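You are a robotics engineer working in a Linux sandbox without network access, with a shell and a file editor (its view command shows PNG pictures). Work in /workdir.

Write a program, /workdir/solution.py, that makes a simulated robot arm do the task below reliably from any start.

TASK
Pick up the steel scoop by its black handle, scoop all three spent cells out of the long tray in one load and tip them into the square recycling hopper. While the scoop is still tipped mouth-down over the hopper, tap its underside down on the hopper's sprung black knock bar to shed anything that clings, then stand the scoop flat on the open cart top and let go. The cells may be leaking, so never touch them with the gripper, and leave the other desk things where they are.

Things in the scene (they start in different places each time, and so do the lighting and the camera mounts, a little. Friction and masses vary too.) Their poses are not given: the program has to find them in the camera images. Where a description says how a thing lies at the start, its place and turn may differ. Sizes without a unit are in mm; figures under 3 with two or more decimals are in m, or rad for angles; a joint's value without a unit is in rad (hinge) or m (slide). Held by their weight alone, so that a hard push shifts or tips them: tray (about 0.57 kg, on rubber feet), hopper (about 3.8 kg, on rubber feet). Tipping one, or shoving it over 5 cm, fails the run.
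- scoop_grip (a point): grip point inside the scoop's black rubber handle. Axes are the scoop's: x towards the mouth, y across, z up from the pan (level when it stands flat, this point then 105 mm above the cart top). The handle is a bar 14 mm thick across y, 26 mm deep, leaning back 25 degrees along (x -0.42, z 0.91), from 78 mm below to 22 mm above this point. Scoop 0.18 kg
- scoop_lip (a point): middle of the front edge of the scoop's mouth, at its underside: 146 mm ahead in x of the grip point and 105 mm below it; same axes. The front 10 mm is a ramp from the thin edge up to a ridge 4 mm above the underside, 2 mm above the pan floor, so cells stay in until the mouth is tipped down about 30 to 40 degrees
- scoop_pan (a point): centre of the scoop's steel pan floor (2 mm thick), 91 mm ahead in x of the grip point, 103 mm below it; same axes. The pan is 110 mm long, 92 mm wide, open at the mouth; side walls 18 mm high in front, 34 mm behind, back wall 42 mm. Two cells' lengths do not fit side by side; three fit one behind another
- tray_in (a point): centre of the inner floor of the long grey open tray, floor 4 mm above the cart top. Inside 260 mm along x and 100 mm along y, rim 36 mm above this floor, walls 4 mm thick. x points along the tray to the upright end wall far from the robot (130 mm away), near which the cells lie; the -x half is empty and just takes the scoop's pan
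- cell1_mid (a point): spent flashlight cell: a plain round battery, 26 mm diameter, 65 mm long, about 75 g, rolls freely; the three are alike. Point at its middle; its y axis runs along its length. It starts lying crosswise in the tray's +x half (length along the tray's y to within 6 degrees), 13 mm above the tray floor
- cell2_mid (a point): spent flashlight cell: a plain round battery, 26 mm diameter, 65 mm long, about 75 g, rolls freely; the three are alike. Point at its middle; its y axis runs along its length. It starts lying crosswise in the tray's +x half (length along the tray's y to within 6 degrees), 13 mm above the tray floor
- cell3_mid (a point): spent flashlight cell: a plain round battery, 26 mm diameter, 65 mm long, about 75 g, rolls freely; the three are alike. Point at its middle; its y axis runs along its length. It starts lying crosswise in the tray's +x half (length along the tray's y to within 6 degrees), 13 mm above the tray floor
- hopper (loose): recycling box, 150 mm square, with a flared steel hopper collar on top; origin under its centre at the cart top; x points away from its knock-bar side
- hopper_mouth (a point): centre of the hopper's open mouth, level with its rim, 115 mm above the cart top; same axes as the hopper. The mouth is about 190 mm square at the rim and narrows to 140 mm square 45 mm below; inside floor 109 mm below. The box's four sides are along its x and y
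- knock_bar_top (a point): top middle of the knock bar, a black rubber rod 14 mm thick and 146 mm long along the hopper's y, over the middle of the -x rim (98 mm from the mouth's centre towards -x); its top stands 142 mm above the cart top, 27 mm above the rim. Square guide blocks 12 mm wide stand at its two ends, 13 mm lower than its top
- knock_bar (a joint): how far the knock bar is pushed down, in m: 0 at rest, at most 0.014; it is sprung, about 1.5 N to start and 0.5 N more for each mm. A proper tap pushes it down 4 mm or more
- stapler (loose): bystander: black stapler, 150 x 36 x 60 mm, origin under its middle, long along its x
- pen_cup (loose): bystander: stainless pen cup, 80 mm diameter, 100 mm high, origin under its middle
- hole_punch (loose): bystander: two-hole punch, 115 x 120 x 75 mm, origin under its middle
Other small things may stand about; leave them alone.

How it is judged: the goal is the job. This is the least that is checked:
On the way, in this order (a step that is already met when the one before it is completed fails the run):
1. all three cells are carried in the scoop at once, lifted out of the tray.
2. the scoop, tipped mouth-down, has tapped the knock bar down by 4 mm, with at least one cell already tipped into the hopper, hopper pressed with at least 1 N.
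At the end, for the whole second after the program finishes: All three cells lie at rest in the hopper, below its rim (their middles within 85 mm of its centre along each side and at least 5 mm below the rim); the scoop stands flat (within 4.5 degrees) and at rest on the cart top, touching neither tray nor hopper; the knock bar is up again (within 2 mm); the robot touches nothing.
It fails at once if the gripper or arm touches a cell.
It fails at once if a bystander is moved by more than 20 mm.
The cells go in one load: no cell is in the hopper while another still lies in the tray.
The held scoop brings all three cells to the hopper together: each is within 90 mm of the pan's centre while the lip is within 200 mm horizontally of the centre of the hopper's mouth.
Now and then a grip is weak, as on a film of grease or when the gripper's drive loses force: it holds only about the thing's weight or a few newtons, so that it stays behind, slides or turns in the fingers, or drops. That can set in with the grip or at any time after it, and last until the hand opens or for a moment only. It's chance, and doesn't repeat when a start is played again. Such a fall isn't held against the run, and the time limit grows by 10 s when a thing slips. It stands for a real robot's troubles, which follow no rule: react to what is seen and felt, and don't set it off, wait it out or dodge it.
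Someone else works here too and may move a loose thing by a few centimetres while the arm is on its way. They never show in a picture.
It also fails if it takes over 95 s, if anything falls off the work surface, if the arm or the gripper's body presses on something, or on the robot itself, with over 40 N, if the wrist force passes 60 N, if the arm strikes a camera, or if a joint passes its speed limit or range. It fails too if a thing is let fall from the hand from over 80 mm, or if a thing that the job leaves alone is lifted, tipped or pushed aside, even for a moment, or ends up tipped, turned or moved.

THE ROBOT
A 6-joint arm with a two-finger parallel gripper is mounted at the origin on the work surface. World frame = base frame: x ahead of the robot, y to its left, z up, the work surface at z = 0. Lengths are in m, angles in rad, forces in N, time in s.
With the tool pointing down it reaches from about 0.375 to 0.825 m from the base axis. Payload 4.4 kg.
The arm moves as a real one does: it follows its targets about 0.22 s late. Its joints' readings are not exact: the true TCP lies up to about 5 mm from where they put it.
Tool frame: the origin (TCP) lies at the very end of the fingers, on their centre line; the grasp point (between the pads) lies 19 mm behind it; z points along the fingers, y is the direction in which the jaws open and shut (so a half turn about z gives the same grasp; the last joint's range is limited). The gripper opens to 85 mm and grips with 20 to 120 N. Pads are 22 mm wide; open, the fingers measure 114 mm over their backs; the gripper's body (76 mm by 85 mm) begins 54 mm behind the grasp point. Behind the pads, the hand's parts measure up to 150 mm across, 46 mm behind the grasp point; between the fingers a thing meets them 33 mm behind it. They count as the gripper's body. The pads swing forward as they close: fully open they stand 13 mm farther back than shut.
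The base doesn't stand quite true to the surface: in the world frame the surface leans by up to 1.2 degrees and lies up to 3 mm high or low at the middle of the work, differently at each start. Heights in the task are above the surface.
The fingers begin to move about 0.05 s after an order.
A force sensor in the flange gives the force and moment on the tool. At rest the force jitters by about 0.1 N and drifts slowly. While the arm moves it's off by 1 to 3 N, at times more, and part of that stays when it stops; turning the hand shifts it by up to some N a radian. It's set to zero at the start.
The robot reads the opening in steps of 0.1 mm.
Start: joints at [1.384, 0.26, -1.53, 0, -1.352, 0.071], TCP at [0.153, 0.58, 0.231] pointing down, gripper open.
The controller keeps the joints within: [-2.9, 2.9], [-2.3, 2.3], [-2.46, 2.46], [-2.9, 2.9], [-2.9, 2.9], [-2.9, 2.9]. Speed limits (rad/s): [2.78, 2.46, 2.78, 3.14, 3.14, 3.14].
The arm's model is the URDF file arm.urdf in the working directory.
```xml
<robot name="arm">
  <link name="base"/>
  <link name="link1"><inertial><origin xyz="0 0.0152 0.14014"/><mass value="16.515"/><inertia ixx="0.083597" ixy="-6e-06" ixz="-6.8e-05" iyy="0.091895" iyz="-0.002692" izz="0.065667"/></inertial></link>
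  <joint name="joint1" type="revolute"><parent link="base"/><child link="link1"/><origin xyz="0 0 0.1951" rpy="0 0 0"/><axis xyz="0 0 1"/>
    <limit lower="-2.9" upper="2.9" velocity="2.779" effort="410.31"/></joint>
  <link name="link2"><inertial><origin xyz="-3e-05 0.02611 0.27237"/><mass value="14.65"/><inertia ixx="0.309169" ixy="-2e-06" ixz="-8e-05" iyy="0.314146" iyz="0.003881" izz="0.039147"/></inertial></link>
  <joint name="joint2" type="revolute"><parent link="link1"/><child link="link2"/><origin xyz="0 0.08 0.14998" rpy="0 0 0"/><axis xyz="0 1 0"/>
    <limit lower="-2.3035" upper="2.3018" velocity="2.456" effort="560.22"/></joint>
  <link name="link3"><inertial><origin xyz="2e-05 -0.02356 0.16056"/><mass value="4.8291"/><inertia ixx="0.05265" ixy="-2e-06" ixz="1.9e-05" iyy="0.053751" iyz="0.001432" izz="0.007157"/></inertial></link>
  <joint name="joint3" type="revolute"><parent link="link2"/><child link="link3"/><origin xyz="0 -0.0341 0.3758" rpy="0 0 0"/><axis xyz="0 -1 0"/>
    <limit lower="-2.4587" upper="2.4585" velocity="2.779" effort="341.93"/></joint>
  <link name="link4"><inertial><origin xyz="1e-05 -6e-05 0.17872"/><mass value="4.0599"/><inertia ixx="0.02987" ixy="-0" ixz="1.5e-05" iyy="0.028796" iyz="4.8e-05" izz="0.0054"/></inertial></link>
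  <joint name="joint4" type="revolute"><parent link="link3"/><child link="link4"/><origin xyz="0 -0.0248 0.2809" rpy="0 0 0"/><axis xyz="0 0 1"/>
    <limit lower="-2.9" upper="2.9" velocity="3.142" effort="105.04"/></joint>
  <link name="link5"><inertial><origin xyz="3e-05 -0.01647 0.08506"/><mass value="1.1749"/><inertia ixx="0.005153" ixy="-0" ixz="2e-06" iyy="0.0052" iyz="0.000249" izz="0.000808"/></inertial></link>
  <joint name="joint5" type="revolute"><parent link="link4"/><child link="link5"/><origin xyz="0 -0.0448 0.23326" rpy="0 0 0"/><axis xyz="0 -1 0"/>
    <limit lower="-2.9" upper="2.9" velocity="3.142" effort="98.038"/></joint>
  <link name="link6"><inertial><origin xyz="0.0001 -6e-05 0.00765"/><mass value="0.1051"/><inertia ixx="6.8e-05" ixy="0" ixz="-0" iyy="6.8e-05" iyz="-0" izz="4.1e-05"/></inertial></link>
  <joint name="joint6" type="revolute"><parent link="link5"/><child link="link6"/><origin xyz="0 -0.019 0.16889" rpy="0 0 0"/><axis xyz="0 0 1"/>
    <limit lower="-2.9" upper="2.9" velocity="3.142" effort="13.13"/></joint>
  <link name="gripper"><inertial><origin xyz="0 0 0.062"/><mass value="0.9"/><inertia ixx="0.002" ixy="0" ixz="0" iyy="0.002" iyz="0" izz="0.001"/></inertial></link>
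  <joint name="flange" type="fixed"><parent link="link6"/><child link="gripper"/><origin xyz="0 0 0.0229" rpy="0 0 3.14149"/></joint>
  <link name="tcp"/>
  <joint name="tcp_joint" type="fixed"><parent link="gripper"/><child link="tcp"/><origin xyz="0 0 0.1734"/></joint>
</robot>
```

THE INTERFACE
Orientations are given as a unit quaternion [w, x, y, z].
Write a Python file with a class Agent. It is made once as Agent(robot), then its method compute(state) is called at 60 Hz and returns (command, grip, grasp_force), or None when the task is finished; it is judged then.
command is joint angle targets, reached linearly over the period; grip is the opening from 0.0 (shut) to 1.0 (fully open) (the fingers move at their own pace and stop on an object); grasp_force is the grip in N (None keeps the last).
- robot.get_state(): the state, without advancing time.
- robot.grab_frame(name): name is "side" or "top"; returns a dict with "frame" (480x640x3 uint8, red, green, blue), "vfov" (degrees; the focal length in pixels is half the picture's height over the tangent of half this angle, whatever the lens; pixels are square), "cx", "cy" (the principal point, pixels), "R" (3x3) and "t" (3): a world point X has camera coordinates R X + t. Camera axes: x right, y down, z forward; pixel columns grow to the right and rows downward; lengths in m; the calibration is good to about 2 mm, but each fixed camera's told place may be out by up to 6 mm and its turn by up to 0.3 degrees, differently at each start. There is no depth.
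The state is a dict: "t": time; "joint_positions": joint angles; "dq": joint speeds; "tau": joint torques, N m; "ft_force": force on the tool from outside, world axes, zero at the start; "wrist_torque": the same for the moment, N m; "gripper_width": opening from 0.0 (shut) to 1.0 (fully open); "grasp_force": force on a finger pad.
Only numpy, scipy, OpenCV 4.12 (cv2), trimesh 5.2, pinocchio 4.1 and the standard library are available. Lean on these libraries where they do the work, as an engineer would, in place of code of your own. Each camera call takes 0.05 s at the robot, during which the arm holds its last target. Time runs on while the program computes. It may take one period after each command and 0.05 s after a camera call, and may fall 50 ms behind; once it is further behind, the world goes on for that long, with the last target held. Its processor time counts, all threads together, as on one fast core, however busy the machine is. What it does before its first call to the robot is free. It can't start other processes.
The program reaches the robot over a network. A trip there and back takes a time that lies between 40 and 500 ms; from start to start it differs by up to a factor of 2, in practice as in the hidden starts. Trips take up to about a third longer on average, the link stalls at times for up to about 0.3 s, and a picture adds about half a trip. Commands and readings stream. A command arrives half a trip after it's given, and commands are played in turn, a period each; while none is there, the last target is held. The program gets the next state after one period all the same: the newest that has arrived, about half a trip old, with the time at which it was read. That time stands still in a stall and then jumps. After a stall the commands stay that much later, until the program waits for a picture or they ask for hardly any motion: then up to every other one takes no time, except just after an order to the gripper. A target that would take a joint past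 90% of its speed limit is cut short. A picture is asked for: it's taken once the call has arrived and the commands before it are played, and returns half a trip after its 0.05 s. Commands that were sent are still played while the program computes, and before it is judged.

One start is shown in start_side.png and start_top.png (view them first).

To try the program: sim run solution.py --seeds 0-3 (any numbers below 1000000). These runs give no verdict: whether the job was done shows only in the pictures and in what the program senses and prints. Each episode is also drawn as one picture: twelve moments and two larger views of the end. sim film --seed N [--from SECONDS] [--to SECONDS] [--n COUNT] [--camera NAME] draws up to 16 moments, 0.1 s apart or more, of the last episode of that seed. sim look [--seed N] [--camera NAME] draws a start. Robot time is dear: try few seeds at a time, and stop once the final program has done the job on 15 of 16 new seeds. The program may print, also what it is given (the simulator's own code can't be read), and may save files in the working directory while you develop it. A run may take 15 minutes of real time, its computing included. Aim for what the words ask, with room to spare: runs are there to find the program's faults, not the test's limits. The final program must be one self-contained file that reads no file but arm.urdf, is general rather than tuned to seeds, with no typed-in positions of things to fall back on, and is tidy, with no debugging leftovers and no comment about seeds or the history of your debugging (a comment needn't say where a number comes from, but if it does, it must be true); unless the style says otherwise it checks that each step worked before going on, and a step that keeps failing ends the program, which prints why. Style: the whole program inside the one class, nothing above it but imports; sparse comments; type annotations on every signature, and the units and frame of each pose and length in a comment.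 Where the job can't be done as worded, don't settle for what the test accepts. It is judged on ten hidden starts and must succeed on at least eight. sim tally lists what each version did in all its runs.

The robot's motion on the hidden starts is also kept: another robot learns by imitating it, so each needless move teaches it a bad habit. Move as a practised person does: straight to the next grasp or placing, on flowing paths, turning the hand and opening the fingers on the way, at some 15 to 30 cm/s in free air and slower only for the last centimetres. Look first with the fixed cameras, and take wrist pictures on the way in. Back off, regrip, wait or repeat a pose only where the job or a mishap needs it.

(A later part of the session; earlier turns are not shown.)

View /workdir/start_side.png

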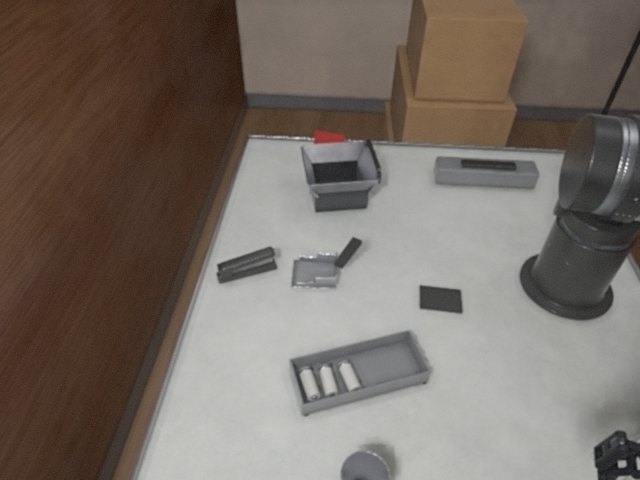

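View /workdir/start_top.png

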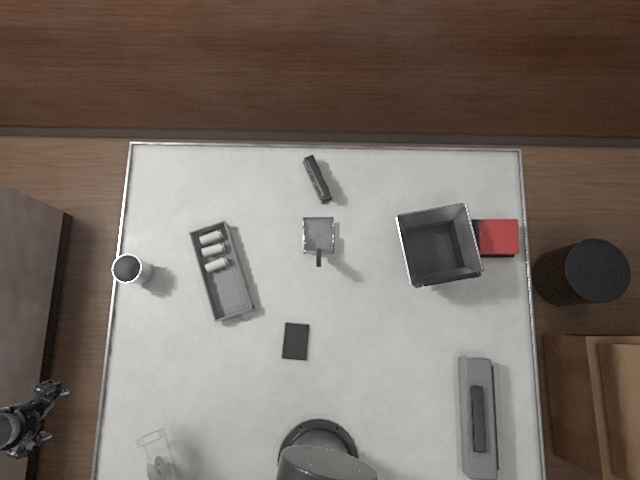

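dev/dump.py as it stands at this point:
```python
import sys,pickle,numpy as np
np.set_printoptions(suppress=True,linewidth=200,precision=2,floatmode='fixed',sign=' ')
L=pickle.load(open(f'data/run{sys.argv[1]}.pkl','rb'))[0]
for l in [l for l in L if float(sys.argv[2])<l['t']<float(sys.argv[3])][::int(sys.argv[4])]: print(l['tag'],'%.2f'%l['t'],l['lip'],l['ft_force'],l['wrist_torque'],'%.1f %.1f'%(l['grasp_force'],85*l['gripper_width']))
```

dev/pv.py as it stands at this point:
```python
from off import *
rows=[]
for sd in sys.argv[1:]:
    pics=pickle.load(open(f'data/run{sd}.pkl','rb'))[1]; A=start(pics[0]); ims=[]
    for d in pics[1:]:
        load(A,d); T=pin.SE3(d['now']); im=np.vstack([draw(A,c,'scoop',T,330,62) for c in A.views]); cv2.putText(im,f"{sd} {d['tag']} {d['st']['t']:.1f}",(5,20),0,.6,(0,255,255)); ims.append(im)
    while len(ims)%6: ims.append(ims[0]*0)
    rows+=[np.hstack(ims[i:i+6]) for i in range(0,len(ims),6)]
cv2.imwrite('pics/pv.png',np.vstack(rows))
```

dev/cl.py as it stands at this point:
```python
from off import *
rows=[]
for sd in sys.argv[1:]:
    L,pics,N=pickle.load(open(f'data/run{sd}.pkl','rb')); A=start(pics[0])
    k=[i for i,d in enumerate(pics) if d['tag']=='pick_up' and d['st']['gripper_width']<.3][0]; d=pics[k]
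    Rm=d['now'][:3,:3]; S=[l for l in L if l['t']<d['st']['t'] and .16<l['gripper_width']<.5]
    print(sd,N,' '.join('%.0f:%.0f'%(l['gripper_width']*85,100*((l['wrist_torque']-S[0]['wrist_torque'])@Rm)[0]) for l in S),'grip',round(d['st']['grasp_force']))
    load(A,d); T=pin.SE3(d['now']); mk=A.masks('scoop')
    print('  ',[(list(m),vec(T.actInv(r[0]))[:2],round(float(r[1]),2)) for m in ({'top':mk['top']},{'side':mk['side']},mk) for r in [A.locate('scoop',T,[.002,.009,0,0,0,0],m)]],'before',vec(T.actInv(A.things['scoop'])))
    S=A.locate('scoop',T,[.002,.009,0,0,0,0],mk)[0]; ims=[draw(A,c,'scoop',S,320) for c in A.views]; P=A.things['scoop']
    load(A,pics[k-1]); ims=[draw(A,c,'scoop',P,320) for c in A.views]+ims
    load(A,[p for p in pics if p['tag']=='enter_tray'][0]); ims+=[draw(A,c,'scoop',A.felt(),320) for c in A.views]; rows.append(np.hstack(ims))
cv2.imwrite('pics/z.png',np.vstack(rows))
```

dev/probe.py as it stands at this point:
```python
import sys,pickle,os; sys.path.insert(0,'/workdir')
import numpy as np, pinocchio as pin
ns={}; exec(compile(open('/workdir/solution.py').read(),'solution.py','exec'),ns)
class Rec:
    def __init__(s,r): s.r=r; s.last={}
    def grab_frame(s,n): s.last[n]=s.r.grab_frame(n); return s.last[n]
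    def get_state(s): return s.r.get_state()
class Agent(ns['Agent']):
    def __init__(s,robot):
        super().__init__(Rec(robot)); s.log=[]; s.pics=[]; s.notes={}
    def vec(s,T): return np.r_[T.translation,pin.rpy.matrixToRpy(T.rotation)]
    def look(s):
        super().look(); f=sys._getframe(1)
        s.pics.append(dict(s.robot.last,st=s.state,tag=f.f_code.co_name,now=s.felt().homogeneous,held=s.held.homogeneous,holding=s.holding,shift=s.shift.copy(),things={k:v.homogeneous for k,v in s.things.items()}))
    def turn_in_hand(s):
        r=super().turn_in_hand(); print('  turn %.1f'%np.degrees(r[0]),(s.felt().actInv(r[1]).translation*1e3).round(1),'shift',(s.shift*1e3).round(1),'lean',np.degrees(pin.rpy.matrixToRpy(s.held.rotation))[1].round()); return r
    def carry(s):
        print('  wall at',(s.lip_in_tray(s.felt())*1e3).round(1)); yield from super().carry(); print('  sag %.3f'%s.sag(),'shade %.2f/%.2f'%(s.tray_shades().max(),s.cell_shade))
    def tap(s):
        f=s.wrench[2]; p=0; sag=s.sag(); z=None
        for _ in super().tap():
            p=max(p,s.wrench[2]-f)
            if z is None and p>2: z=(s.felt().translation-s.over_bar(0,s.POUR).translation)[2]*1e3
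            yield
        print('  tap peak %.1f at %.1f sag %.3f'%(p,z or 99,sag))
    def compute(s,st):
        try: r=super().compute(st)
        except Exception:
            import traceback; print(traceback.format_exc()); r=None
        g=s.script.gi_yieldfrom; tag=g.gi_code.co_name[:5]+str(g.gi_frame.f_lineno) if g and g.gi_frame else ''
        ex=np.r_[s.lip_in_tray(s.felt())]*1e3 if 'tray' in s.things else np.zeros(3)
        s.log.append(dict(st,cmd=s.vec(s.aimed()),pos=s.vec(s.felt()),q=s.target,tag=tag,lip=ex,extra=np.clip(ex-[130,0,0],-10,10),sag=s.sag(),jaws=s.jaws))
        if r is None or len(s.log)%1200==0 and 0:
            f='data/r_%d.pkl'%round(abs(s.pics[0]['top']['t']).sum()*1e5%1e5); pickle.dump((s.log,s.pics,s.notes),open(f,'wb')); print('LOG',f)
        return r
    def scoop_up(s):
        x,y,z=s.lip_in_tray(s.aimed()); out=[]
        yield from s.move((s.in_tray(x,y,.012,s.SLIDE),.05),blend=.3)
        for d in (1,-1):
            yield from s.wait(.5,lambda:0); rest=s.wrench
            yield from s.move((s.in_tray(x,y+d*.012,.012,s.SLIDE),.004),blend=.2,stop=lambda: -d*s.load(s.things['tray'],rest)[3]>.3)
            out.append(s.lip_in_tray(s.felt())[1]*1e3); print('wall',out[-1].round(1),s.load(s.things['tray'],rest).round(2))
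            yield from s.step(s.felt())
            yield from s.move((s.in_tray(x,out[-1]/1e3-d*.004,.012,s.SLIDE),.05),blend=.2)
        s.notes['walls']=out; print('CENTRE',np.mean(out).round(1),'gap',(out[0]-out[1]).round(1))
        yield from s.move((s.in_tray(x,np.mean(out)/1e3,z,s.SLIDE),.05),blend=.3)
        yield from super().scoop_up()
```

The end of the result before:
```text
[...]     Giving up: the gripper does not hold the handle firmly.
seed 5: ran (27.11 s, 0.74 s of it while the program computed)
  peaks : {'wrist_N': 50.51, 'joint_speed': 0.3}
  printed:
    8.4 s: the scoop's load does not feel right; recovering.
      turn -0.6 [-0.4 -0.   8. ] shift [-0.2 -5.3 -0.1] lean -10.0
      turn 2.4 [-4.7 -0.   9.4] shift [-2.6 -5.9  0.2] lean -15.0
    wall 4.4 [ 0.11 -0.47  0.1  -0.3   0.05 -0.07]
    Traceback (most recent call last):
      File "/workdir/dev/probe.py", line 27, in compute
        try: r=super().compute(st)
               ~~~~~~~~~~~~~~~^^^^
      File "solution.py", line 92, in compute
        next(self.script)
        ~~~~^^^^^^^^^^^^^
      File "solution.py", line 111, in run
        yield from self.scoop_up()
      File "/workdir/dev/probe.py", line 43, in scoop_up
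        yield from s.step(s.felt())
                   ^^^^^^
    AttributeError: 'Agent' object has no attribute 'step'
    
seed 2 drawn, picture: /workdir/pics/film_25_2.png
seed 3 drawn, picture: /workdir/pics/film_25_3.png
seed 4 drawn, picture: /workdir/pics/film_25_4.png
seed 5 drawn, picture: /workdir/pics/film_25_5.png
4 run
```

```bash
cd /workdir; sed -i 's/yield from s.step(s.felt())/s.target=s.reach(s.felt(),s.target); yield/' dev/probe.py; python3 dev/dump.py 4 6.3 9.6 4; python3 dev/plot.py data/run5.pkl 5 30; python3 dev/pv.py 5; python3 dev/cl.py 2 3 5
```

View /workdir/pics/plot.png

View /workdir/pics/pv.png

```text
pick_138 6.31 [ 61.66 197.28  -2.75] [ 1.57  7.78 -0.87] [ 0.31  0.12 -0.01] 0.0 53.7
pick_138 6.38 [ 62.19 197.41  -2.91] [ 1.42  7.64 -0.54] [ 0.30  0.10 -0.01] 0.0 43.9
pick_138 6.44 [ 62.64 197.52  -2.70] [ 1.44  7.73 -0.45] [ 0.29  0.11 -0.02] 0.0 33.9
pick_138 6.51 [ 62.86 197.59  -2.63] [ 1.62  7.78 -0.60] [ 0.30  0.11 -0.03] 0.0 23.9
pick_138 6.58 [ 62.91 197.57  -2.64] [ 1.56  7.96 -0.56] [ 0.31  0.10 -0.02] 0.0 19.0
pick_138 6.64 [ 62.86 197.58  -2.73] [ 1.44  7.88 -0.34] [ 0.30  0.11 -0.02] 0.0 15.2
pick_138 7.05 [ 62.82 197.58  -2.94] [ 1.96  8.39  0.82] [ 0.32  0.03  0.03] 13.8 13.7
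pick_138 7.12 [ 62.63 197.55  -3.31] [ 2.06  8.12  0.40] [ 0.30  0.03  0.03] 13.8 13.7
pick_138 7.18 [ 62.42 197.49  -3.69] [ 2.14  7.79 -0.63] [ 0.32  0.11 -0.02] 0.0 16.2
pick_138 7.24 [ 62.25 197.46  -3.97] [ 2.05  7.87 -0.37] [ 0.31  0.10 -0.01] 0.0 24.5
pick_138 7.32 [ 62.17 197.46  -4.11] [ 1.99  7.86 -0.29] [ 0.31  0.09 -0.02] 0.0 35.7
pick_138 7.38 [ 62.18 197.43  -4.11] [ 2.12  7.93 -0.59] [ 0.31  0.09 -0.02] 0.0 45.5
pick_138 7.45 [ 62.20 197.44  -4.10] [ 2.07  7.82 -0.51] [ 0.31  0.09 -0.02] 0.0 55.3
pick_138 7.52 [ 62.17 197.44  -4.11] [ 1.97  7.82 -0.76] [ 0.30  0.09 -0.02] 0.0 49.0
pick_138 7.58 [ 62.20 197.44  -4.09] [ 2.29  7.97 -0.66] [ 0.30  0.09 -0.03] 0.0 40.4
pick_138 7.65 [ 62.18 197.44  -4.11] [ 2.29  7.92 -0.68] [ 0.31  0.10 -0.01] 0.0 29.2
pick_138 7.72 [ 62.18 197.44  -4.11] [ 2.03  7.96 -0.61] [ 0.32  0.09 -0.02] 0.0 21.9
pick_138 7.78 [ 62.18 197.44  -4.11] [ 2.01  7.85 -0.76] [ 0.31  0.08 -0.01] 0.0 18.4
pick_138 7.85 [ 62.18 197.45  -4.11] [ 2.44  8.00 -0.37] [ 0.30  0.07 -0.02] 0.0 14.2
pick_138 8.23 [ 61.30 197.25  -4.95] [ 2.78  9.06  0.63] [ 0.36 -0.01  0.04] 21.2 13.7
pick_138 8.31 [ 61.27 197.23  -4.97] [ 2.81  9.01  0.59] [ 0.35 -0.02  0.05] 20.9 13.7
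pick_138 8.38 [ 61.28 197.24  -4.95] [ 2.61  8.57 -0.75] [ 0.32  0.07 -0.03] 0.0 18.4
pick_138 8.43 [ 61.24 197.22  -5.00] [ 2.57  8.57 -0.75] [ 0.33  0.08 -0.02] 0.0 26.8
pick_138 8.50 [ 61.26 197.22  -4.97] [ 2.33  8.56 -0.72] [ 0.33  0.06 -0.02] 0.0 36.8
pick_138 8.57 [ 61.27 197.24  -4.96] [ 2.43  8.60 -0.79] [ 0.33  0.07 -0.02] 0.0 47.9
pick_138 8.64 [ 61.25 197.23  -4.99] [ 2.63  8.38 -0.82] [ 0.33  0.06 -0.03] 0.0 55.2
pick_138 8.71 [ 61.24 197.22  -4.99] [ 2.44  8.47 -0.83] [ 0.32  0.07 -0.03] 0.0 46.5
pick_138 8.76 [ 61.25 197.23  -4.99] [ 2.43  8.43 -0.88] [ 0.33  0.07 -0.01] 0.0 39.0
pick_138 8.84 [ 61.27 197.24  -4.97] [ 2.44  8.41 -0.99] [ 0.33  0.07 -0.01] 0.0 26.6
pick_138 8.91 [ 61.25 197.26  -4.98] [ 2.45  8.58 -0.67] [ 0.32  0.07 -0.01] 0.0 20.9
pick_138 8.97 [ 61.23 197.21  -4.99] [ 2.57  8.40 -0.76] [ 0.32  0.08 -0.01] 0.0 17.4
pick_138 9.04 [ 61.32 197.24  -4.92] [ 2.90  7.93  2.40] [-0.05 -0.14 -0.13] 25.7 13.6
pick_138 9.44 [ 61.28 197.23  -4.96] [ 2.65  7.98 -1.25] [ 0.23  0.08 -0.02] 6.3 13.8
pick_138 9.50 [ 61.29 197.24  -4.94] [ 2.55  7.93 -1.12] [ 0.24  0.08 -0.01] 6.2 13.8
pick_138 9.57 [ 61.25 197.25  -4.98] [ 2.24  8.02 -0.64] [ 0.31  0.08 -0.02] 0.0 19.8
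Traceback (most recent call last):
  File "/workdir/dev/cl.py", line 5, in <module>
    k=[i for i,d in enumerate(pics) if d['tag']=='pick_up' and d['st']['gripper_width']<.3][0]; d=pics[k]
      ~~~~~~~~~~~~~~~~~~~~~~~~~~~~~~~~~~~~~~~~~~~~~~~~~~~~~~~~~~~~~~~~~~~~~~~~~~~~~~~~~~~~~^^^
IndexError: list index out of range
```

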